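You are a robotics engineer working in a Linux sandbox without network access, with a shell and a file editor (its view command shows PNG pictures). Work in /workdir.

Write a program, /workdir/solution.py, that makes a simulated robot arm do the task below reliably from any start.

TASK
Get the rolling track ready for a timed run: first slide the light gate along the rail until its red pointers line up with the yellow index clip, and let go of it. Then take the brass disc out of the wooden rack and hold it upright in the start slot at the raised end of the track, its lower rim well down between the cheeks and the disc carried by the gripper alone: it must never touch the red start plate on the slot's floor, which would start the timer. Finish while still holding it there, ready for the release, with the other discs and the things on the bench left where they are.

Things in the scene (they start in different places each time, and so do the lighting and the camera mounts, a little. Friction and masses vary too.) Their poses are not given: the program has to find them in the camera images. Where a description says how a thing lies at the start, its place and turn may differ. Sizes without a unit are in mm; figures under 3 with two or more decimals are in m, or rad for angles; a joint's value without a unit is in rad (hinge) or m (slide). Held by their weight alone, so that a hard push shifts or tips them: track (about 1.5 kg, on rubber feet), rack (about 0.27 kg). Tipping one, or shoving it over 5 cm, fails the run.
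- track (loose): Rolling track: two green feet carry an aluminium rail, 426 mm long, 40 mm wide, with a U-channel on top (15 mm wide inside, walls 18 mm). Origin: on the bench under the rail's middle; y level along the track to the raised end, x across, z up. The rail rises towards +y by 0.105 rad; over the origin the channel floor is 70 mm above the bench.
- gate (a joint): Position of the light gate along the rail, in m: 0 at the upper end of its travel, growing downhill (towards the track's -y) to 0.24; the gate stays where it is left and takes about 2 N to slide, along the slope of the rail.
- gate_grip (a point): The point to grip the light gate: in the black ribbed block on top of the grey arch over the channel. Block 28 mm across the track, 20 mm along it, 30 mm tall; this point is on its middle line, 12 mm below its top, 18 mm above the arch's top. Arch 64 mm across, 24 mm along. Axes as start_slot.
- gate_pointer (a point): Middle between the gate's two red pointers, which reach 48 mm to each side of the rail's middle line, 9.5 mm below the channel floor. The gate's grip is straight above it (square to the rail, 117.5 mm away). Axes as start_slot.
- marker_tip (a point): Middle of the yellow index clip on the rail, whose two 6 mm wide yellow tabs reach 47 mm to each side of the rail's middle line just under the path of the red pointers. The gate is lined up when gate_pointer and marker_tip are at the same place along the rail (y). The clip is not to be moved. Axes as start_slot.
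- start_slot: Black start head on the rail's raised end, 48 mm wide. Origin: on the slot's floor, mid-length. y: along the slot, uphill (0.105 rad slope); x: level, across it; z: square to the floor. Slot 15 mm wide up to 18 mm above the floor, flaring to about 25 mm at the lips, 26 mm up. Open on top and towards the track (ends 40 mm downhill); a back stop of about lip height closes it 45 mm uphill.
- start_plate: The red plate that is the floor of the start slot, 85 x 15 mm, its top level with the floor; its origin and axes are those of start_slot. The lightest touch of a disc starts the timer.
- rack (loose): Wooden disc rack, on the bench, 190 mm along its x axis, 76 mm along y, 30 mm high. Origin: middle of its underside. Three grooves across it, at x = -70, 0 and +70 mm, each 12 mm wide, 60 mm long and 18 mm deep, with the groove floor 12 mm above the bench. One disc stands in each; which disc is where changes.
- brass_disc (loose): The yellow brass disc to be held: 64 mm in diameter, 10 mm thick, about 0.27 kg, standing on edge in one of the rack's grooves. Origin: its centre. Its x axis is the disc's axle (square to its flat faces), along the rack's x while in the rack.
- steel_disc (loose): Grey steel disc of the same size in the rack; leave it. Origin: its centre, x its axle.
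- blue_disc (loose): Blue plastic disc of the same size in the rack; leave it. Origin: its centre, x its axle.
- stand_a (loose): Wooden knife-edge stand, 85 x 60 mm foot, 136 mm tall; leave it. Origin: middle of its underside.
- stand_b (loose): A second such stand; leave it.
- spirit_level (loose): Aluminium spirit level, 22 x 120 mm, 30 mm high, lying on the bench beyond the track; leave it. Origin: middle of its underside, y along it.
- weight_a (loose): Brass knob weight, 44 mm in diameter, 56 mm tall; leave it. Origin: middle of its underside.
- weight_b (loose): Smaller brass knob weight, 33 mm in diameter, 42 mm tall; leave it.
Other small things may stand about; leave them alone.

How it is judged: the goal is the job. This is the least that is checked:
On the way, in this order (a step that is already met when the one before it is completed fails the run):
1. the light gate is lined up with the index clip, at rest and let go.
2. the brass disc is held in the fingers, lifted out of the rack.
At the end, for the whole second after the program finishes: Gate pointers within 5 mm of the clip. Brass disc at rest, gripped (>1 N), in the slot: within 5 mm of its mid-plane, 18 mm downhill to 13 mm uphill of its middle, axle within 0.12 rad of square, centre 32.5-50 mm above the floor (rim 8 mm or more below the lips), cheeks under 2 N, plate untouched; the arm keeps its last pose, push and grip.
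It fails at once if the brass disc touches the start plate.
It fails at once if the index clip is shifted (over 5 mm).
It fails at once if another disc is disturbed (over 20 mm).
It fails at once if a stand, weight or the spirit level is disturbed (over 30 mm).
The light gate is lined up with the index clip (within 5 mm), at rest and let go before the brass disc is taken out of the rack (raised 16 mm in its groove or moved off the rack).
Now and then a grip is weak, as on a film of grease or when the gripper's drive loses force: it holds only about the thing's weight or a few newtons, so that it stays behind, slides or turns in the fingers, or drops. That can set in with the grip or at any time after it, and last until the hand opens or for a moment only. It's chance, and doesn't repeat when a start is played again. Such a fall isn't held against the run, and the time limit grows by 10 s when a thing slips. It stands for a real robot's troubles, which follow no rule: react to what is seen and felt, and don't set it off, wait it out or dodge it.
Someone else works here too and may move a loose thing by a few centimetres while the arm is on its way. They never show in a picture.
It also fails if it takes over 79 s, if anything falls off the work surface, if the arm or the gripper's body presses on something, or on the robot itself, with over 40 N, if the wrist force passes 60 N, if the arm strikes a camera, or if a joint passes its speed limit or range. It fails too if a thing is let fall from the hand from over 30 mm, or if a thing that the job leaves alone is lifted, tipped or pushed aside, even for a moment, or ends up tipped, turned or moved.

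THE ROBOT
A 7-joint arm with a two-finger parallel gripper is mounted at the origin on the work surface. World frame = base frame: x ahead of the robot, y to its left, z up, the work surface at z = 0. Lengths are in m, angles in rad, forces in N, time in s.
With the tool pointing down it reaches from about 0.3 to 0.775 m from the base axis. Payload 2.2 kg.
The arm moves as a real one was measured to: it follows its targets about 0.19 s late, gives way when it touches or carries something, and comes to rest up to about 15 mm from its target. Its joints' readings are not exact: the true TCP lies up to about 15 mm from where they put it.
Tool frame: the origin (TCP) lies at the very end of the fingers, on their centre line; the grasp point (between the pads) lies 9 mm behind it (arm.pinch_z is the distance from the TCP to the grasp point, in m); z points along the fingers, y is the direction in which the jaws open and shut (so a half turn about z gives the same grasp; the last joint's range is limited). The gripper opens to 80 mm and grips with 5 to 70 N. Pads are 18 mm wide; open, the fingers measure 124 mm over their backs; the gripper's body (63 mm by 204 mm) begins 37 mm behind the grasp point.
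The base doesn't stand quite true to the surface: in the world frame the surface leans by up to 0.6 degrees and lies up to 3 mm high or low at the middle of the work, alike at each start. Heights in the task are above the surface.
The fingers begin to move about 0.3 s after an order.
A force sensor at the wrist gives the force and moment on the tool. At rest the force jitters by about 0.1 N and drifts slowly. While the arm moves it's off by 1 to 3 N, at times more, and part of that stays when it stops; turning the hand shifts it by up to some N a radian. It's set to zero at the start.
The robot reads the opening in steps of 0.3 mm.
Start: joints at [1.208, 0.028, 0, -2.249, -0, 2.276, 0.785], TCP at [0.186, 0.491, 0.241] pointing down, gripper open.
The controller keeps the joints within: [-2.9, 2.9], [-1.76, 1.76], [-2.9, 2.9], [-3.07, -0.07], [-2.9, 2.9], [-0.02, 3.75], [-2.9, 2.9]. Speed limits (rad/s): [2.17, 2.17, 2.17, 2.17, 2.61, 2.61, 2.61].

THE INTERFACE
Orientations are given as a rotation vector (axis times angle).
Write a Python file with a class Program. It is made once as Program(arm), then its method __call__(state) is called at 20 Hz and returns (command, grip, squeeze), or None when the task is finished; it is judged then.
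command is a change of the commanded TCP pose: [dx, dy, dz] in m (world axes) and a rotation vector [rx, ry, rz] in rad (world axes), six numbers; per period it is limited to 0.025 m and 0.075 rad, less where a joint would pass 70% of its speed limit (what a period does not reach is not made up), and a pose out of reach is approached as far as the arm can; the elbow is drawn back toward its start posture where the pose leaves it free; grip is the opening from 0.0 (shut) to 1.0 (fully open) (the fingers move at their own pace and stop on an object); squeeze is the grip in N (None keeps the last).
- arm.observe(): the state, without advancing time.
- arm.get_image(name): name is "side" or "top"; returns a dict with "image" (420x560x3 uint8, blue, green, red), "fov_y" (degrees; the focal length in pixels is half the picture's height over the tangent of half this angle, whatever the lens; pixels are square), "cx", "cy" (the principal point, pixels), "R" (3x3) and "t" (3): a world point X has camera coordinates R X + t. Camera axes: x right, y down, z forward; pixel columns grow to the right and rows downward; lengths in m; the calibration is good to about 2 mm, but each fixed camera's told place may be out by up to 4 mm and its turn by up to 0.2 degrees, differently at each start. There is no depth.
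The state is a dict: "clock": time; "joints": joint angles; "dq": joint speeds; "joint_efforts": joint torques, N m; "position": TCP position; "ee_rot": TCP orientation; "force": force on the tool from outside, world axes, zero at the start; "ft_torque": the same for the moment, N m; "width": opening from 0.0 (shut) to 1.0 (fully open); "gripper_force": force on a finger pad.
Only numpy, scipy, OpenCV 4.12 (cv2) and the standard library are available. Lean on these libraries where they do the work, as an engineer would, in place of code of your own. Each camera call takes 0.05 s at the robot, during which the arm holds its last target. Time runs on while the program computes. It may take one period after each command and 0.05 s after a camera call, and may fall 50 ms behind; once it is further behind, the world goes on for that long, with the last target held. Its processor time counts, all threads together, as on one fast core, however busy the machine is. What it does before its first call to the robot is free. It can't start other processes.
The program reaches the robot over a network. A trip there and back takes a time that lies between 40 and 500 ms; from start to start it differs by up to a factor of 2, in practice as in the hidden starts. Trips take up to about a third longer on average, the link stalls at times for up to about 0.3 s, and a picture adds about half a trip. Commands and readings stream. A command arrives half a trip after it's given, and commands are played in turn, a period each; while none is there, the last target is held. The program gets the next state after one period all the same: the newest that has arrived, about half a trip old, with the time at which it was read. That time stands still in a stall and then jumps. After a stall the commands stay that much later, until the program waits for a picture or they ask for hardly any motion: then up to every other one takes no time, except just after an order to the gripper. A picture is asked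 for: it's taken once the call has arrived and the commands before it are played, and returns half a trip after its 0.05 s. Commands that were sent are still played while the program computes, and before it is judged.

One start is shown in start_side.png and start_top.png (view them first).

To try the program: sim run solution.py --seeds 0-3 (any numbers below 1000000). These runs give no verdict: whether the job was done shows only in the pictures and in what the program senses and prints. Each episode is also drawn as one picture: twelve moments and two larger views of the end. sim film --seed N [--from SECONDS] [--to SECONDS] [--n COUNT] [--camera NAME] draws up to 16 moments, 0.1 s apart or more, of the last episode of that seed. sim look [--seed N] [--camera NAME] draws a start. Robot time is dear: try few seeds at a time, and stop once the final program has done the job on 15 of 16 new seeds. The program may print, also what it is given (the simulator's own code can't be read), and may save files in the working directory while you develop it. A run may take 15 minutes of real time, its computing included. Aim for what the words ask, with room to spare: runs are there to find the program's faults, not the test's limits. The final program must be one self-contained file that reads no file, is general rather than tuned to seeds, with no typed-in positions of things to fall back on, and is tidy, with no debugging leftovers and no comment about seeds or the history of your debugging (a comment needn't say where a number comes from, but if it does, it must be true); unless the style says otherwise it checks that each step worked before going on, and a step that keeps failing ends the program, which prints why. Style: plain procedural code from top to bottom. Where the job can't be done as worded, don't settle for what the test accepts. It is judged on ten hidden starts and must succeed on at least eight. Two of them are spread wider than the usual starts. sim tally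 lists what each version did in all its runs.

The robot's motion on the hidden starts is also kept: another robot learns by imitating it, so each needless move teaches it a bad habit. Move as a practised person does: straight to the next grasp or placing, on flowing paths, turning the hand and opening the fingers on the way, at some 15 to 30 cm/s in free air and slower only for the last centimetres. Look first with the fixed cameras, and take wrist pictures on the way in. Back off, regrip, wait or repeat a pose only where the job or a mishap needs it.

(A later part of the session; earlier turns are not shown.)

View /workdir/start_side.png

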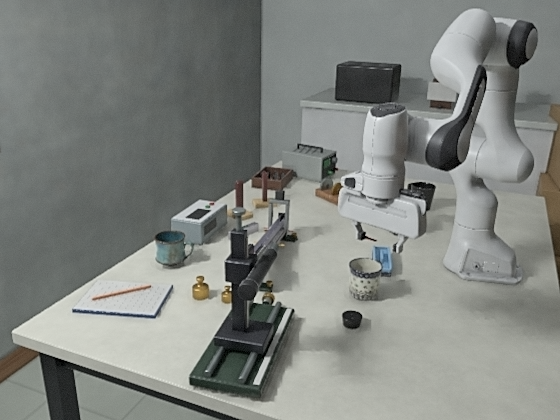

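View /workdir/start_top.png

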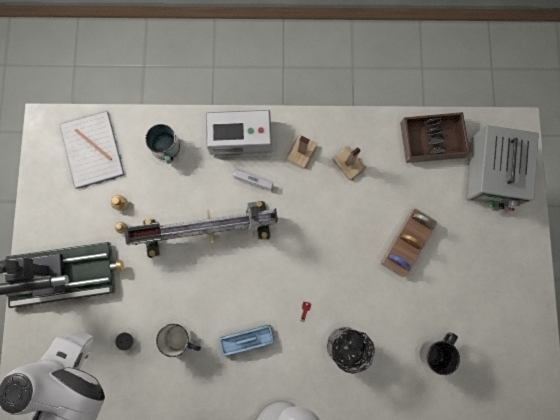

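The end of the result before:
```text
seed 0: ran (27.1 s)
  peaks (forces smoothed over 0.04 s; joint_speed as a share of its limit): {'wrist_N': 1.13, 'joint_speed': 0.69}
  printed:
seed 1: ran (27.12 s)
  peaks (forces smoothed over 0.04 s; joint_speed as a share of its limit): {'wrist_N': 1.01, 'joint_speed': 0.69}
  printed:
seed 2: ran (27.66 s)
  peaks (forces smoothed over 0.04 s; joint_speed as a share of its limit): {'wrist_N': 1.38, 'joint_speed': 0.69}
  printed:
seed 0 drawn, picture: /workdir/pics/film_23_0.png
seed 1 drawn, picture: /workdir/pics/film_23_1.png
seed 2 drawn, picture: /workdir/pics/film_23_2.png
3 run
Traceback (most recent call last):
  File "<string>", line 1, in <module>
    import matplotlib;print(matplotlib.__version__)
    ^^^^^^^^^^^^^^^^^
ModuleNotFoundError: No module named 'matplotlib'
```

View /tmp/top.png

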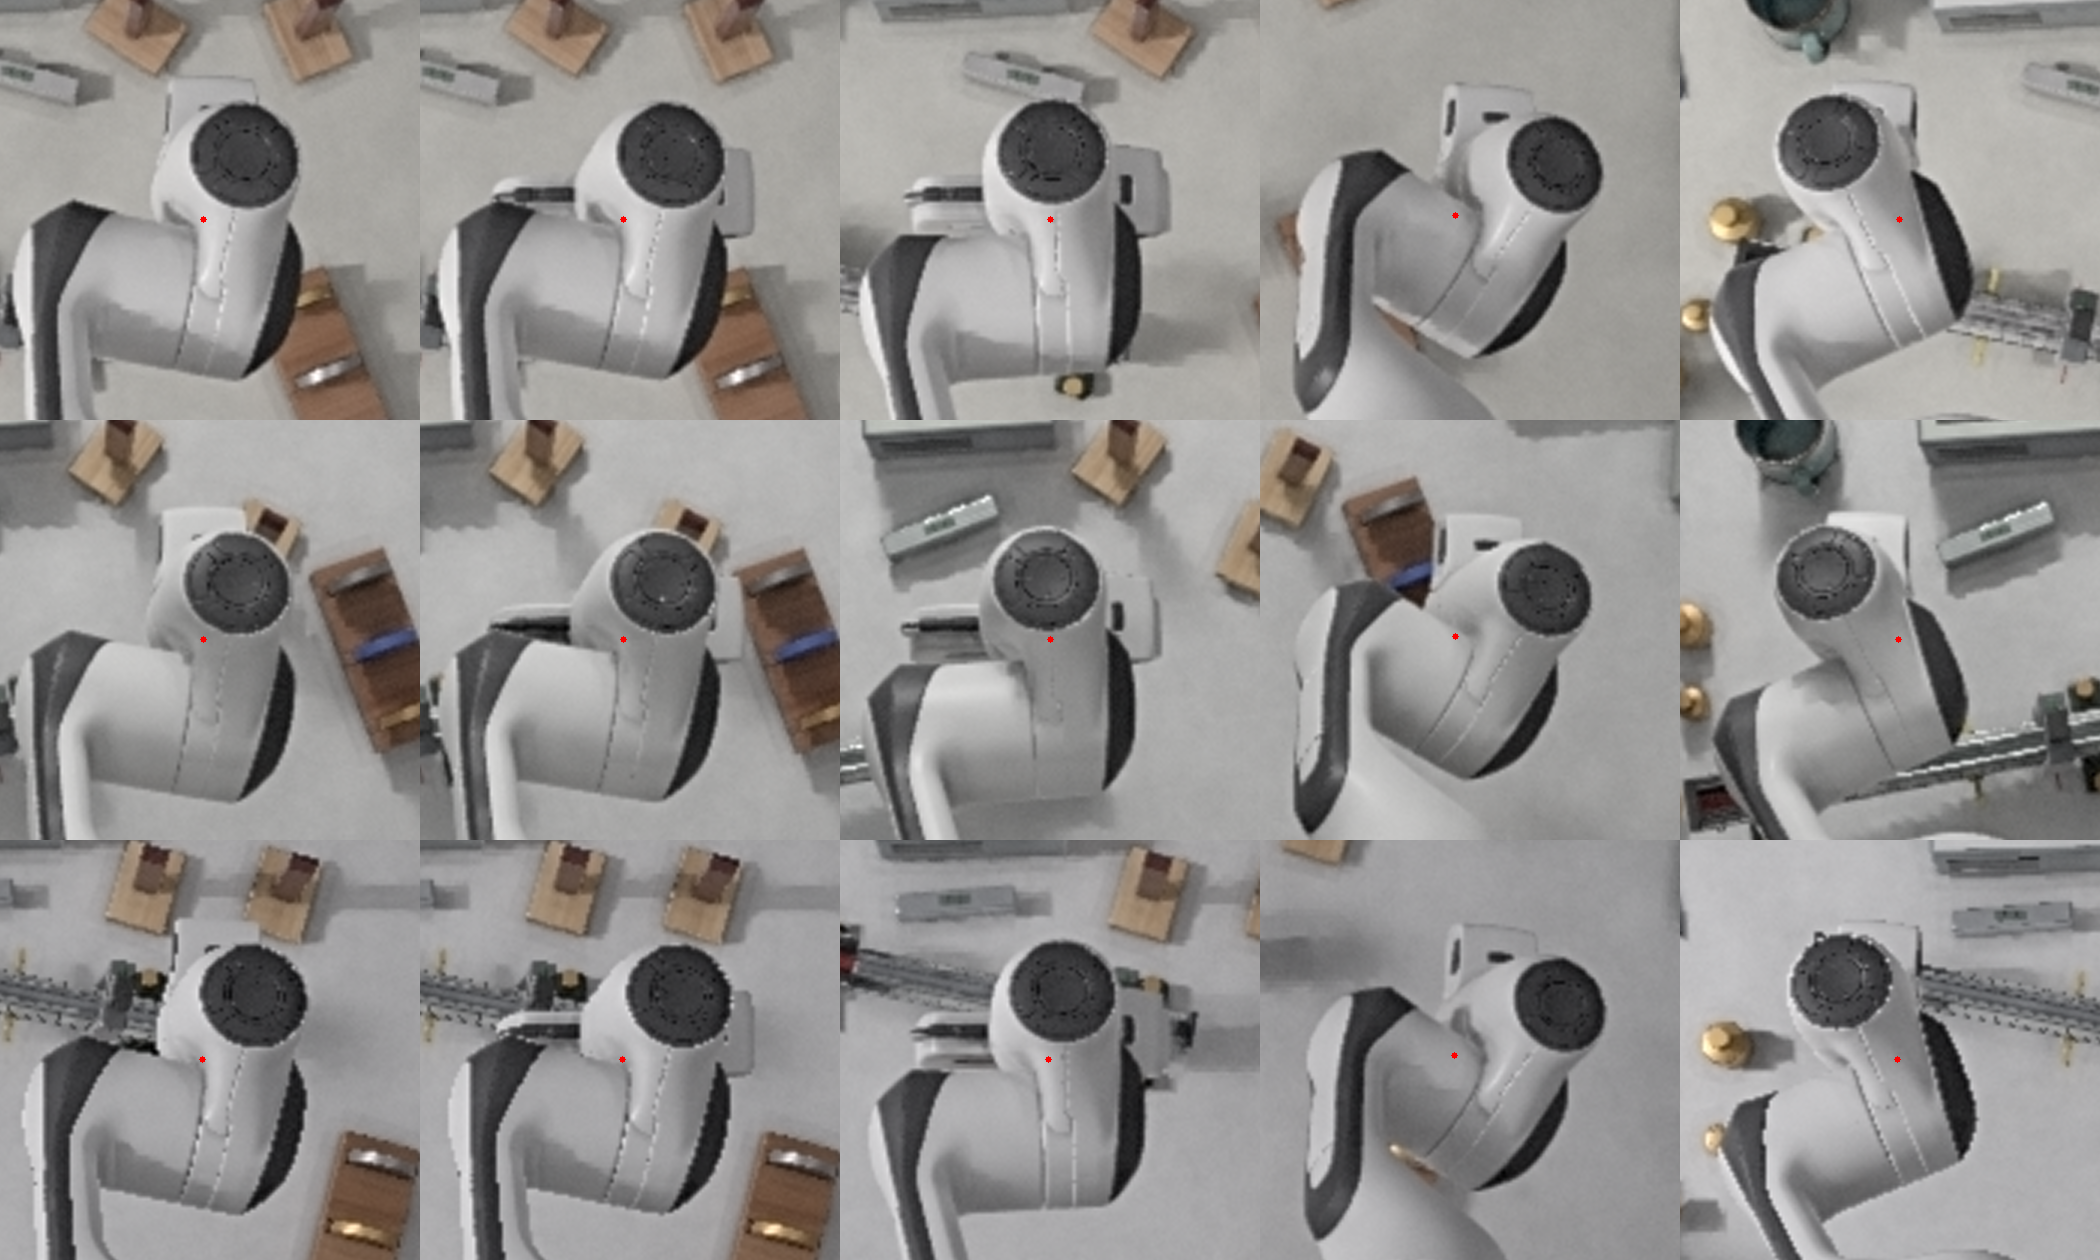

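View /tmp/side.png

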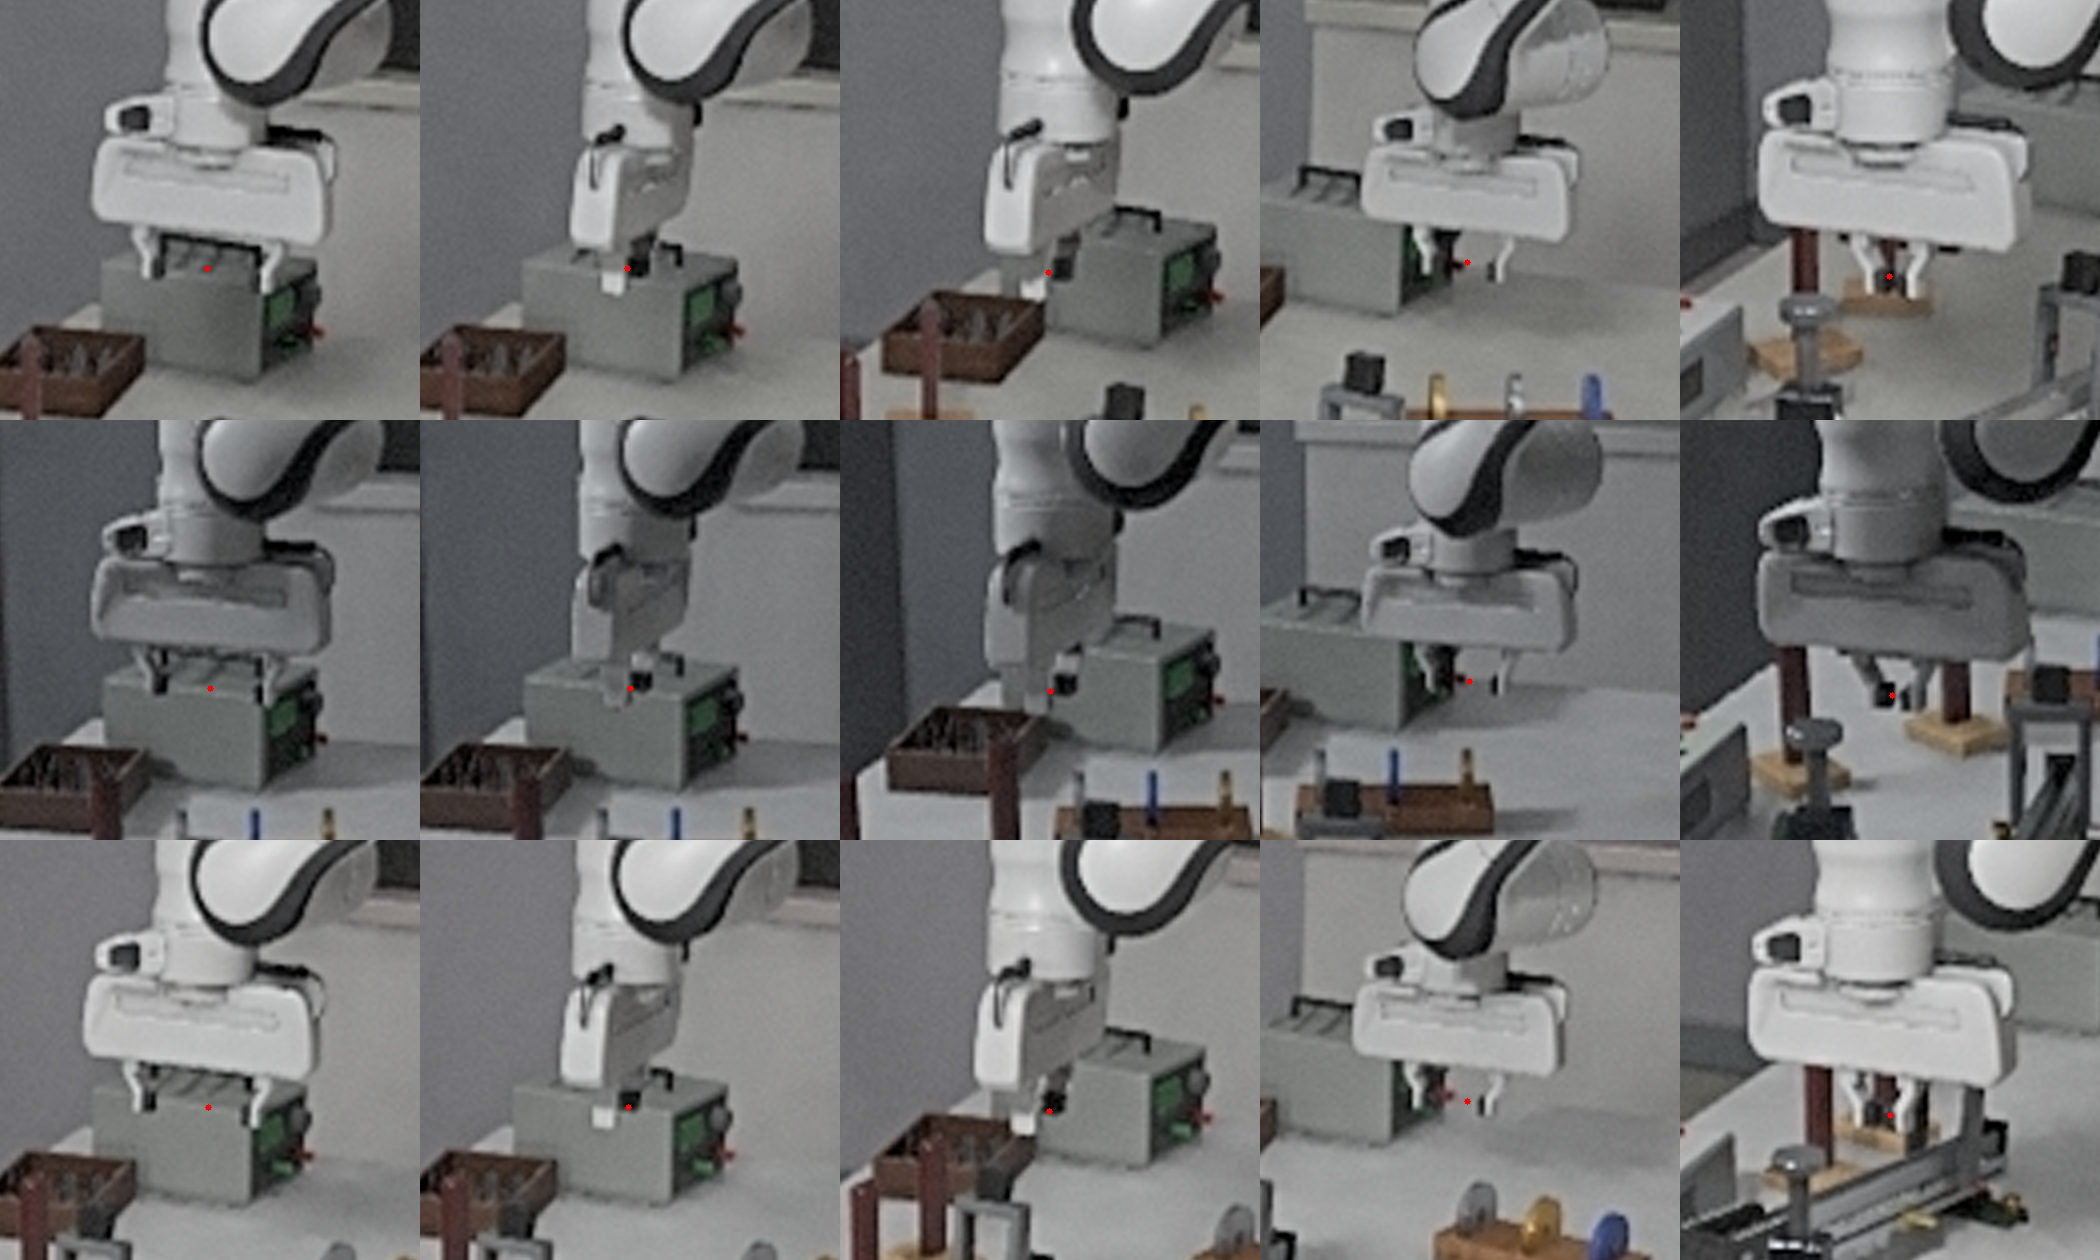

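```bash
cd /workdir; python3 -c "
import pickle,numpy as np
from scipy.spatial.transform import Rotation as Rot
np.set_printoptions(precision=1,suppress=True,linewidth=200)
for i in range(2):
  L=pickle.load(open('data/p%02d.pkl'%i,'rb'))['log']
  for k,(st,p,r,g) in enumerate(L):
    if (i==0 and k%4==0) or (i==1 and k%8==0): print(k,'%.2f'%st['clock'],p*1e3,(st['position']-p)*1e3,(Rot.from_rotvec(st['ee_rot'])*Rot.from_rotvec(r).inv()).as_rotvec()*1e3,st['force'],g,'%.1f'%(st['width']*80))
  print(np.unique(np.round(np.diff([l[0]['clock'] for l in L]),3),return_counts=True))
"
```

```text
0 0.00 [187.1 490.9 242. ] [-0.  0. -0.] [ 0. -0. -0.] [0. 0. 0.] 1 80.0
4 0.57 [189. 488. 242.] [-1.8  2.9 -0. ] [ 0.  -0.  -1.8] [ 0.   0.  -0.2] 1 80.0
8 0.78 [196.8 475.7 242.2] [-9.4 15.1 -0.2] [  0.1  -0.  -10.2] [-0.3  0.   0. ] 1 80.0
12 0.97 [213.1 450.1 242.6] [-22.1  38.9  -1. ] [ -0.9   0.2 -29.7] [-0.6  0.4 -0.1] 1 80.0
16 1.18 [238.5 410.  243.1] [-35.1  65.7  -4.4] [ -9.3   3.3 -47.4] [-0.3  0.5 -0.2] 1 80.0
20 1.38 [272.4 356.7 243.9] [-47.2  89.7  -5.6] [-16.4   9.3 -65.6] [-0.2  1.6 -0.2] 1 80.0
24 1.57 [312.9 293.  244.8] [-57.9 110.4  -5.2] [-20.5  14.3 -82.8] [-0.8  1.  -0.1] 1 80.0
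28 1.77 [357.2 223.3 245.7] [-64.6 122.5  -4.4] [-21.8  16.2 -95.7] [-0.6  1.4 -0.3] 1 80.0
32 1.98 [402.3 152.3 246.7] [-68.2 126.5  -3.6] [ -18.5   15.8 -101.5] [-0.3 -0.3 -0. ] 1 80.0
36 2.17 [445.1  85.  247.7] [-67.7 120.3  -2.5] [  -9.7   14.  -101.4] [-0.4  0.5  0.5] 1 80.0
40 2.38 [482.6  26.1 248.5] [-69.3 106.3  -2. ] [  5.   14.5 -93.8] [-1.1 -0.5 -0.3] 1 80.0
44 2.58 [512.4 -20.9 249.2] [-64.4  86.6   2.9] [ 11.5  -0.4 -75.9] [-0.7 -0.6  0.5] 1 80.0
48 2.77 [533.3 -53.8 249.6] [-52.5  64.1   5.4] [  9.  -11.4 -57.3] [ 0.2 -0.  -1. ] 1 80.0
52 2.97 [545.2 -72.4 249.9] [-36.7  42.3   5. ] [  3.7 -19.3 -40.1] [-0.   0.1  0.6] 1 80.0
56 3.17 [549.6 -79.3 250. ] [-18.6  17.5   2.8] [ -7.  -25.5 -23.5] [-0.4 -0.6 -0.5] 1 80.0
60 3.38 [550. -80. 250.] [-7.   2.7  0.8] [-14.8 -22.7 -11.8] [-0.6 -0.7 -0.3] 1 80.0
64 3.58 [550. -80. 250.] [-2.  -1.4 -0.3] [-18.2 -19.9  -6.5] [-0.7  0.1 -0.2] 1 80.0
68 3.77 [550. -80. 250.] [-0.8 -0.6 -0.6] [-16.1 -19.5  -4.9] [-0.7  0.1 -0.2] 1 80.0
72 3.98 [550. -80. 250.] [-0.4 -0.2 -0.9] [-13.2 -19.5  -4.6] [-0.6  0.  -0. ] 1 80.0
76 4.17 [550. -80. 250.] [-0.2 -0.1 -1.3] [-10.4 -19.5  -4.6] [-0.7  0.2 -0. ] 1 80.0
80 4.38 [550. -80. 250.] [ 0.1  0.2 -1.5] [ -7.7 -19.6  -4.5] [-0.6  0.2 -0.2] 1 80.0
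84 4.58 [550. -80. 250.] [ 0.3  0.5 -1.7] [ -5.3 -19.7  -4.1] [-0.6  0.2 -0.2] 0.6 80.0
88 5.19 [550. -80. 250.] [ 0.6  0.6 -2. ] [ -2.  -19.9  20.6] [-0.7 -0.  -0.1] 0.6 80.0
92 5.39 [550. -80. 250.] [ 0.7  0.9 -2.1] [ -1.8 -19.9 119.7] [-0.8  0.2 -0.1] 0.6 80.0
96 5.60 [550. -80. 250.] [ 0.6 -0.  -2.3] [ -1.7 -19.9 267.3] [-0.8 -0.1 -0. ] 0.6 63.6
100 5.79 [550. -80. 250.] [ 0.7 -0.1 -2.3] [ -1.9 -20.3 407.5] [-0.2 -0.4  0.3] 0.6 48.8
104 5.99 [550. -80. 250.] [ 0.9  0.2 -2.3] [ -1.9 -20.6 495.7] [0.4 0.7 0.1] 0.6 48.0
108 6.19 [550. -80. 250.] [ 1.   0.4 -2.3] [ -1.6 -21.  512.1] [ 0.1 -0.6  0.1] 0.6 48.0
112 6.39 [550. -80. 250.] [ 1.   0.5 -2.3] [ -0.5 -20.8 452.6] [ 0.5 -0.6 -0.1] 0.6 48.0
116 6.59 [550. -80. 250.] [ 1.   0.6 -2.3] [  1.4 -20.5 337.9] [ 0.6 -0.6 -0.3] 0.6 48.0
120 6.78 [550. -80. 250.] [ 0.9  0.7 -2.4] [  3.6 -20.  199.9] [ 0.5 -0.9 -0.1] 0.6 48.0
124 6.99 [550. -80. 250.] [ 0.9  0.9 -2.5] [  5.9 -19.4  74.2] [ 1.1 -0.9  0.1] 0.6 48.0
128 7.19 [550. -80. 250.] [ 0.9  1.  -2.6] [  7.7 -19.3  25.2] [ 1.  -0.8  0.3] 0.6 48.0
132 7.39 [550. -80. 250.] [ 1.   1.  -2.7] [  9.2 -19.3  14.6] [ 1.  -0.9  0.1] 0.6 48.0
136 7.59 [550. -80. 250.] [ 1.   1.  -2.8] [  9.9 -19.3  12.6] [ 1.1 -1.  -0.1] 0.6 48.0
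140 7.79 [550. -80. 250.] [ 1.1  1.  -2.8] [ 10.  -19.2  12.3] [ 1.2 -0.8 -0.3] 0.6 48.0
144 7.98 [550. -80. 250.] [ 1.1  1.1 -2.8] [ 10.  -19.2  12.2] [ 1.3 -0.9 -0.2] 0.6 48.0
148 8.18 [550.  -79.9 250. ] [ 1.2  0.9 -2.9] [ 10.  -19.1  12.2] [ 1.3 -1.  -0.1] 0.6 48.0
152 8.81 [550.  -71.6 250. ] [ 1.2 -7.5 -2.9] [ 10.1 -19.   12.1] [ 1.2 -1.   0. ] 0.6 48.0
156 9.02 [550.  -44.2 250. ] [  1.4 -33.2  -3. ] [ 10.3 -18.8  11.8] [ 0.9 -1.5  0.2] 0.6 48.0
160 9.22 [550.   -4.9 250. ] [  2.9 -59.3  -3.2] [ 11.7 -17.5  10.7] [ 0.6 -2.3 -0.3] 0.6 48.0
164 9.40 [550.   30.2 250. ] [  5.2 -66.2  -3.5] [ 13.9 -15.6  10.5] [ 0.4 -1.8  0.5] 0.6 48.0
168 9.62 [550.   47.9 250. ] [  6.2 -38.8  -3.6] [ 15.4 -14.1  13.1] [ 2.  -0.1  0.3] 0.6 48.0
172 9.81 [550.  50. 250.] [  5.3 -15.9  -3.7] [ 15.4 -13.3  13.9] [ 1.  -0.9  0.1] 0.6 48.0
176 10.01 [550.  50. 250.] [ 4.2 -2.  -3.7] [ 15.6 -12.9  12.4] [ 0.6 -0.4 -0.4] 0.6 48.0
180 10.21 [550.  50. 250.] [ 4.   0.3 -3.7] [ 15.5 -12.8  11.4] [ 1.  -0.6 -0.1] 0.6 48.0
184 10.41 [550.  50. 250.] [ 4.   0.3 -3.7] [ 15.5 -12.8  11.2] [ 0.9 -1.   0.1] 0.6 48.0
188 10.61 [550.  50. 250.] [ 4.   0.3 -3.7] [ 15.5 -12.8  11.1] [ 1.  -0.9 -0.1] 0.6 48.0
192 10.81 [550.  50. 250.] [ 4.   0.3 -3.7] [ 15.5 -12.8  11.1] [ 1.  -1.   0.2] 0.6 48.0
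196 11.01 [550.   49.9 250. ] [ 4.   0.3 -3.7] [ 15.5 -12.8  10.9] [ 1.  -0.8  0. ] 0.6 48.0
200 11.63 [549.2  44.4 250. ] [ 4.8  5.9 -3.7] [ 15.6 -12.6 -14.1] [ 0.9 -1.   0.2] 0.6 48.0
204 11.83 [546.1  22.4 250. ] [ 8.  27.7 -3.7] [  15.2  -12.  -112.1] [ 0.9 -0.8 -0.1] 0.6 48.0
208 12.03 [540.1 -19.2 250. ] [14.4 63.2 -3.7] [  11.9  -11.6 -265.8] [ 0.9 -0.5 -0.4] 0.6 48.0
212 12.22 [531.9 -76.5 250. ] [22.4 92.3 -4.2] [   9.4   -9.8 -404.6] [1.  0.1 0.5] 0.6 48.0
216 12.43 [ 522.7 -141.4  250. ] [ 26.2 106.6  -4.4] [   5.6   -7.7 -496. ] [ 0.6  0.7 -0.2] 0.6 48.0
220 12.62 [ 513.8 -203.7  250. ] [ 25.7 108.4  -3.4] [   1.8   -8.9 -532.1] [ 0.5 -0.2  0.1] 0.6 48.0
224 12.82 [ 506.6 -253.9  250. ] [ 19.5 101.   -3. ] [  -2.7   -9.6 -502.9] [ 0.4 -0.3 -0.2] 0.6 48.0
228 13.03 [ 502.  -285.8  250. ] [ 9.6 79.  -0.1] [  -8.8  -15.8 -394.5] [ 0.1 -1.3 -0. ] 0.6 48.0
232 13.22 [ 500.2 -298.7  250. ] [ 2.7 48.5  1.9] [ -18.2  -19.7 -256.4] [-0.6 -0.8  0.5] 0.6 48.0
236 13.43 [ 500.  -300.   249.9] [-1.  22.1  1. ] [ -23.8  -15.  -132.7] [-0.4  0.1  0.4] 0.6 48.0
240 13.62 [ 500.  -300.   239.6] [-0.8 13.5 10.1] [-25.1 -11.7 -85.2] [-0.6 -0.4 -0.3] 0.6 48.0
244 13.82 [ 500.  -300.   209.3] [ 0.7 14.8 38.9] [-23.2 -10.2 -74.2] [-0.6  0.1  0.3] 0.6 48.0
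248 14.03 [ 500.  -300.   173.5] [-0.1 16.  63.5] [-16.    5.1 -71.5] [-1.   0.   0.8] 0.6 48.0
252 14.22 [ 500.  -300.   152.7] [ 0.9 15.2 53.4] [-14.4   9.8 -70.3] [-0.3  0.6  0.1] 0.6 48.0
256 14.43 [ 500. -300.  150.] [ 0.6 15.2 20.1] [-13.3  15.6 -69.3] [-0.7  0.1 -1. ] 0.6 48.0
260 14.62 [ 500. -300.  150.] [ 0.5 15.   1.2] [-11.7  20.9 -69. ] [-0.5 -0.2 -1. ] 0.6 48.0
264 14.82 [ 500. -300.  150.] [ 0.7 15.  -0.5] [ -9.8  19.9 -69.5] [-0.4  0.3  0.1] 0.6 48.0
268 15.03 [ 500. -300.  150.] [ 0.9 15.1 -0.6] [ -7.9  18.5 -69.9] [-0.5  0.1 -0.1] 0.6 48.0
272 15.22 [ 500. -300.  150.] [ 1.  15.3 -0.7] [ -6.   17.5 -70.1] [-0.6  0.2  0.3] 0.6 48.0
276 15.42 [ 500. -300.  150.] [ 1.1 15.5 -0.8] [ -4.3  16.6 -70.4] [-0.9 -0.   0. ] 0.6 48.0
280 15.62 [ 500.  -300.   150.1] [ 1.2 15.7 -1. ] [ -2.5  15.7 -70.6] [-0.3  0.2 -0.1] 0.13 48.0
284 16.25 [ 500.  -300.   160.4] [  1.4  15.9 -11.4] [ -0.2  14.4 -71. ] [-0.4  0.1 -0.2] 0.13 48.0
288 16.40 [ 500.  -300.   190.7] [  1.4  16.  -41.7] [  0.3  14.2 -70.9] [-0.7  0.  -0.3] 0.13 48.0
292 16.65 [ 500.  -300.   226.5] [  5.3  14.3 -67. ] [ -6.   -3.2 -71. ] [-0.4  0.1 -0.4] 0.13 33.2
296 16.85 [ 500.  -300.   247.3] [  7.4  14.  -61.1] [ -3.6  -9.3 -71.2] [-0.3 -0.  -0.1] 0.13 13.6
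300 17.06 [ 500. -300.  250.] [  8.3  14.3 -24.6] [  0.4 -15.8 -71.2] [-0.1 -0.4  1.1] 0.13 10.6
304 17.24 [ 500.7 -295.   250. ] [ 6.8 10.  -4. ] [  0.6 -22.5 -70.9] [-0.4 -0.1  1. ] 0.13 10.3
308 17.45 [ 503.4 -274.6  250. ] [ 3.6 -9.8 -1.3] [  0.7 -22.8 -69.7] [-0.6 -0.3 -0.2] 0.13 10.3
312 17.65 [ 508.9 -234.1  250. ] [  0.5 -45.3  -1.6] [  3.  -22.  -61.5] [-0.7 -0.3 -0.4] 0.13 10.3
316 17.84 [ 516.9 -174.3  250. ] [ -2.2 -86.9  -4. ] [  9.6 -17.5 -58.4] [-0.4 -0.5  0.1] 0.13 10.3
320 18.05 [ 526.9 -100.3  250. ] [  -3.9 -115.7   -5.1] [ 16.9  -8.4 -56.8] [-0.9 -0.8  0.2] 0.13 10.3
324 18.25 [537.7 -19.7 250. ] [  -5.6 -130.3   -3.8] [ 21.3  -0.7 -54.1] [-1.4 -1.2 -0.6] 0.13 10.3
328 18.45 [548.3  58.7 250. ] [  -8.  -129.8   -2.2] [ 22.    4.4 -51.8] [-1.1  0.1  0. ] 0.13 10.3
332 18.65 [557.4 126.4 250. ] [ -12.8 -115.2   -1.3] [ 19.    6.1 -50.5] [-0.6  0.8 -1.1] 0.13 10.3
336 18.85 [564.2 177.  250. ] [-17.9 -89.7   2.4] [ 13.7  -3.8 -49.7] [-1.   1.3 -0.1] 0.13 10.3
340 19.06 [568.3 207.2 250. ] [-14.6 -53.8   4.1] [ 16.1 -18.6 -50. ] [-0.8  0.4  0.4] 0.13 10.3
344 19.25 [569.8 218.8 250. ] [ -9.5 -21.6   2.5] [ 18.8 -18.4 -51.3] [-1.3  0.7  0.2] 0.13 10.3
348 19.45 [570.  220.  249.9] [-4.5  5.1  1. ] [ 21.8 -14.6 -52.1] [-0.8  1.2  0.2] 0.13 10.3
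352 19.65 [570.  220.  239.2] [-0.9 14.8 10.7] [ 22.5 -12.6 -53.3] [-0.4  0.8  0.2] 0.13 10.3
356 19.84 [570. 220. 213.] [ 1.1 14.  35.9] [ 18.9 -13.  -55.6] [-0.5  0.1  0.2] 0.13 10.3
360 20.05 [570.  220.  192.9] [ 0.3 12.5 46.8] [ 10.9  -0.3 -57.1] [-0.9 -0.2  0.1] 0.13 10.3
364 20.26 [570. 220. 190.] [ 1.1 13.1 25. ] [  9.4  10.5 -57.9] [-0.2  0.1  0.2] 0.13 10.3
368 20.45 [570. 220. 190.] [ 1.5 13.3  3.9] [  8.5  17.3 -58.6] [-0.6  0.3 -0.9] 0.13 10.3
372 20.65 [570. 220. 190.] [ 1.9 13.2 -0.4] [  5.1  17.3 -58.4] [-0.1  0.2 -0. ] 0.13 10.3
376 20.85 [570. 220. 190.] [ 2.1 13.2 -0.7] [  1.7  15.2 -57.7] [-0.4  0.   0.4] 0.13 10.3
380 21.05 [570. 220. 190.] [ 2.3 12.8 -1. ] [ -1.8  13.6 -57.5] [-0.5  0.1  0.2] 0.13 10.3
384 21.25 [570. 220. 190.] [ 2.5 12.5 -1.2] [ -5.   12.1 -57.3] [-0.4  0.2  0. ] 0.13 10.3
388 21.45 [570.3 220.  190. ] [ 2.3 12.2 -1.4] [ -8.   10.7 -57.2] [-0.3  0.3  0.2] 0.13 10.3
392 22.09 [573. 220. 190.] [-0.1 11.8 -1.7] [-12.6   8.6 -56.8] [-0.4  0.4  0.1] 0.13 10.3
396 22.29 [573. 220. 190.] [ 0.3 10.9 -1.7] [-14.1   7.6 -57.9] [-0.5  0.3 -0.2] 0.13 10.3
400 22.49 [573. 220. 190.] [ 0.9 10.3 -1.5] [-15.8   6.3 -59. ] [-0.4  0.4 -0.1] 0.13 10.3
404 22.69 [573. 220. 190.] [ 0.9 10.5 -1.6] [-16.4   6.1 -60. ] [-0.5  0.3 -0. ] 0.13 10.3
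408 22.89 [575.7 220.  190. ] [-1.9 10.6 -1.6] [-16.7   6.1 -61.4] [-0.2  0.5  0.1] 0.13 10.3
412 23.09 [576. 220. 190.] [-2.  10.6 -1.5] [-16.9   5.7 -62.9] [-0.4  0.3 -0.1] 0.13 10.3
416 23.28 [576. 220. 190.] [-0.4 10.3 -0.2] [-16.2   2.6 -65.5] [-0.7  0.1  0. ] 0.13 10.3
420 23.48 [576. 220. 190.] [ 0.  10.2  0.2] [-16.1   1.8 -67.2] [-0.4  0.3 -0.1] 0.13 10.3
424 23.69 [575.7 220.  190. ] [ 0.2 10.4  0.1] [-16.3   1.8 -68.1] [-0.7  0.1 -0. ] 0.13 10.3
428 23.90 [573. 220. 190.] [ 2.9 10.5  0.1] [-16.5   1.9 -69.2] [-0.5  0.3 -0. ] 0.13 10.3
432 24.06 [573. 220. 190.] [ 2.8 10.8  0. ] [-16.4   2.  -69.6] [-0.5  0.1 -0.4] 0.13 10.3
436 24.06 [573. 220. 190.] [ 2.8 10.8  0. ] [-16.4   2.  -69.6] [-0.5  0.1 -0.4] 0.13 10.3
440 24.48 [573. 220. 190.] [ 2.4 11.6 -0. ] [-16.5   2.1 -69.5] [-0.3  0.1 -0.4] 0.13 10.3
444 24.69 [570.3 220.  190. ] [ 5.1 11.5 -0. ] [-16.6   2.1 -70.5] [-0.4  0.1 -0. ] 0.13 10.3
448 24.89 [570. 220. 190.] [ 5.4 11.5 -0.1] [-16.7   2.1 -71.1] [-0.3  0.3 -0.1] 0.13 10.3
452 25.10 [570. 220. 190.] [ 5.3 11.7 -0.1] [-16.8   2.2 -71.6] [-0.6 -0.1 -0. ] 0.13 10.3
456 25.30 [570. 220. 190.] [ 5.  12.6 -0.1] [-16.7   2.3 -71. ] [-0.5  0.1 -0. ] 0.13 10.3
(array([0. , 0. , 0. , 0. , 0. , 0.1, 0.1, 0.1, 0.1, 0.1, 0.1, 0.3, 0.4, 0.5, 0.5, 0.5]), array([  6,   1,   1,   5,  65, 303,  63,   5,   1,   1,   1,   1,   1,   3,   1,   1]))
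0 0.00 [187.1 490.9 242. ] [-0.  0. -0.] [ 0. -0. -0.] [0. 0. 0.] 1 80.0
8 0.79 [196.8 475.7 242.2] [-9.4 15.1 -0.2] [  0.   -0.  -10.2] [-0.2  0.3 -0. ] 1 80.0
16 1.18 [238.5 410.  243.1] [-37.6  68.8  -4.1] [ -7.9   2.7 -49.3] [-0.8  0.9 -0.1] 1 80.0
24 1.58 [312.9 293.  244.8] [-62.3 116.8  -5.4] [-20.   13.9 -86.3] [-0.5  1.4 -0.7] 1 80.0
32 1.98 [402.3 152.3 246.7] [-73.6 135.5  -3.9] [ -19.3   15.8 -106.8] [-0.3  0.5  0.3] 1 80.0
40 2.38 [482.6  26.1 248.5] [-73.5 115.   -2.5] [  2.2  15.  -99.4] [0.5 0.4 0.1] 1 80.0
48 2.79 [533.3 -53.8 249.6] [-55.1  68.2   5.3] [  9.2 -10.6 -60.2] [ 0.2 -0.1  1. ] 1 80.0
56 3.18 [549.6 -79.3 250. ] [-20.7  20.5   3.1] [ -5.7 -25.3 -25.5] [ 0.5 -0.2 -0.1] 1 80.0
64 3.58 [550. -80. 250.] [-2.5 -1.2 -0.2] [-18.1 -20.2  -7. ] [ 0.7  0.2 -0.2] 1 80.0
72 3.99 [550. -80. 250.] [-0.5 -0.3 -0.9] [-13.4 -19.5  -4.6] [ 0.1  0.6 -0.2] 1 80.0
80 4.38 [550. -80. 250.] [ 0.   0.2 -1.5] [ -8.1 -19.6  -4.5] [ 0.2  0.7 -0.2] 1 80.0
88 5.26 [550. -80. 250.] [ 0.6  0.7 -2. ] [ -2.  -19.9  20.7] [0.  0.5 0.1] 0.6 80.0
96 5.65 [550. -80. 250.] [ 0.6  0.1 -2.3] [ -2.  -19.9 276.8] [ 0.1  0.3 -0.3] 0.6 66.9
104 6.05 [550. -80. 250.] [ 0.9  0.2 -2.3] [ -2.2 -20.6 515.3] [ 0.4 -0.2  0.4] 0.6 48.0
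112 6.45 [550. -80. 250.] [ 1.   0.5 -2.3] [ -0.7 -20.9 476.1] [-0.1 -0.1 -0.3] 0.6 48.0
120 6.85 [550. -80. 250.] [ 0.9  0.8 -2.4] [  3.5 -20.  200.8] [-0.9  0.4 -0.4] 0.6 48.0
128 7.25 [550. -80. 250.] [ 0.9  1.  -2.6] [  7.7 -19.3  26.2] [-1.3 -0.1 -0. ] 0.6 48.0
136 7.66 [550. -80. 250.] [ 1.   1.  -2.7] [  9.9 -19.3  12.6] [-1.5 -0.   0.3] 0.6 48.0
144 8.04 [550. -80. 250.] [ 1.1  1.1 -2.8] [ 10.  -19.2  12.2] [-1.1 -0.3  0.2] 0.6 48.0
152 8.93 [550.  -71.6 250. ] [ 1.2 -7.4 -2.9] [ 10.1 -19.   12.1] [-1.3 -0.1  0.2] 0.6 48.0
160 9.32 [550.   -4.9 250. ] [  2.7 -61.1  -3.2] [ 11.5 -17.6  10.8] [-1.  -0.4 -0.2] 0.6 48.0
168 9.72 [550.   47.9 250. ] [  6.3 -42.1  -3.6] [ 15.4 -14.2  12.8] [-0.7  0.2  0.2] 0.6 48.0
176 10.12 [550.  50. 250.] [ 4.   0.8 -3.7] [ 15.4 -12.8  13.1] [-0.8  0.6  0.4] 0.6 48.0
184 10.53 [550.  50. 250.] [ 4.   0.9 -3.7] [ 15.4 -12.8  11.7] [-1.  -0.1  0.1] 0.6 48.0
192 10.92 [550.  50. 250.] [ 4.   0.9 -3.7] [ 15.4 -12.8  11.6] [-0.7 -0.1 -0.1] 0.6 48.0
200 11.77 [549.2  44.4 250. ] [ 4.8  6.5 -3.7] [ 15.5 -12.6 -13.6] [-0.6 -0.1  0.2] 0.6 48.0
208 12.17 [540.1 -19.2 250. ] [14.3 64.5 -3.7] [  12.2  -11.5 -271.8] [-0.9  1.3 -0.4] 0.6 48.0
216 12.57 [ 522.7 -141.4  250. ] [ 26.8 111.4  -4.4] [   6.    -7.7 -515.1] [-0.2  0.7  0.6] 0.6 48.0
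224 12.97 [ 506.6 -253.9  250. ] [ 20.8 105.6  -3.1] [  -2.3   -9.5 -524.3] [0.  0.2 0.8] 0.6 48.0
232 13.37 [ 500.2 -298.7  250. ] [ 3.  50.   1.9] [ -17.8  -19.8 -263.5] [0.  0.  0.6] 0.6 48.0
240 13.77 [ 500.  -300.   239.6] [-0.9 13.6 10.1] [-25.2 -11.9 -87.1] [ 0.5  0.1 -0.2] 0.6 48.0
248 14.16 [ 500.  -300.   173.5] [-0.1 16.  65.8] [-16.9   3.1 -71.7] [0.3 0.8 1.5] 0.6 48.0
256 14.56 [ 500. -300.  150.] [ 0.6 15.2 22.9] [-13.5  14.8 -69.4] [ 0.1  1.  -0.9] 0.6 48.0
264 14.97 [ 500. -300.  150.] [ 0.6 15.  -0.6] [ -9.9  20.1 -69.5] [0.1 0.4 0.2] 0.6 48.0
272 15.37 [ 500. -300.  150.] [ 1.  15.4 -0.8] [ -6.1  17.6 -70.1] [0.2 0.1 0.2] 0.6 48.0
280 15.78 [ 500.  -300.   150.1] [ 1.2 15.7 -1.1] [ -2.6  15.8 -70.6] [ 0.2  0.3 -0.2] 0.13 48.0
288 16.65 [ 500.  -300.   190.7] [  1.5  16.  -41.6] [  0.3  13.8 -70.9] [-0.   0.3 -0.3] 0.13 48.0
296 17.05 [ 500.  -300.   247.3] [  7.8  13.9 -57. ] [ -2.8  -9.2 -71.2] [ 0.4  0.3 -0.4] 0.13 13.6
304 17.44 [ 500.7 -295.   250. ] [ 6.6 10.1 -2.7] [  0.4 -23.1 -70.8] [0.1 0.3 0.8] 0.13 10.3
312 17.85 [ 508.9 -234.1  250. ] [  1.1 -43.9  -1.7] [  3.6 -21.9 -60.5] [ 0.5 -0.1  0.4] 0.13 10.3
320 18.24 [ 526.9 -100.3  250. ] [  -3.1 -111.    -5. ] [ 17.4  -7.7 -56.6] [0.8 0.1 0.8] 0.13 10.3
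328 18.64 [548.3  58.7 250. ] [  -7.4 -122.9   -2.1] [ 21.9   4.6 -51.7] [ 0.5 -0.3  0.6] 0.13 10.3
336 19.04 [564.2 177.  250. ] [-17.5 -83.8   2.7] [ 13.6  -5.2 -49.7] [-0.4  0.4  0. ] 0.13 10.3
344 19.44 [569.8 218.8 250. ] [ -9.  -18.6   2.3] [ 19.  -18.1 -51.4] [0.5 0.6 0.1] 0.13 10.3
352 19.84 [570.  220.  239.2] [-0.6 15.  10.6] [ 22.3 -12.6 -53.4] [ 0.3  0.2 -0. ] 0.13 10.3
360 20.24 [570.  220.  192.9] [ 0.2 12.5 46.1] [ 10.5   0.6 -57.1] [-0.   0.4  0.5] 0.13 10.3
368 20.65 [570. 220. 190.] [ 1.5 13.3  2.9] [  8.3  17.7 -58.7] [ 0.3  0.1 -0.8] 0.13 10.3
376 21.04 [570. 220. 190.] [ 2.1 13.2 -0.7] [  1.6  15.1 -57.7] [-0.   0.2  0.3] 0.13 10.3
384 21.44 [570. 220. 190.] [ 2.5 12.5 -1.2] [ -5.2  12.  -57.4] [0.1 0.2 0.1] 0.13 10.3
392 22.30 [573. 220. 190.] [-0.1 11.8 -1.7] [-12.6   8.6 -56.8] [0.3 0.4 0.3] 0.13 10.3
400 22.70 [573. 220. 190.] [ 0.8 10.3 -1.5] [-15.7   6.4 -58.9] [0.1 0.2 0.2] 0.13 10.3
408 23.10 [575.7 220.  190. ] [-1.9 10.6 -1.6] [-16.7   6.1 -61.4] [0.1 0.5 0.2] 0.13 10.3
416 23.49 [576. 220. 190.] [-0.5 10.3 -0.2] [-16.3   2.7 -65.4] [0.4 0.1 0.1] 0.13 10.3
424 23.90 [575.7 220.  190. ] [ 0.2 10.4  0.1] [-16.3   1.8 -68.1] [0.4 0.3 0.1] 0.13 10.3
432 24.29 [573. 220. 190.] [ 2.7 10.8  0. ] [-16.4   2.  -69.6] [0.3 0.3 0.1] 0.13 10.3
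440 24.70 [573. 220. 190.] [ 2.4 11.6 -0. ] [-16.6   2.1 -70.2] [0.2 0.6 0.1] 0.13 10.3
448 25.09 [570. 220. 190.] [ 5.4 11.6 -0.1] [-16.8   2.1 -71.7] [0.6 0.2 0.2] 0.13 10.3
456 25.50 [570. 220. 190.] [ 4.9 12.8 -0.1] [-16.8   2.2 -71.2] [ 0.3  0.3 -0. ] 0.13 10.3
(array([0. , 0. , 0. , 0.1, 0.1, 0.1, 0.1, 0.4, 0.5, 0.5, 0.5, 0.5]), array([  1,   8, 114, 208, 110,  11,   1,   1,   1,   1,   1,   2]))
```

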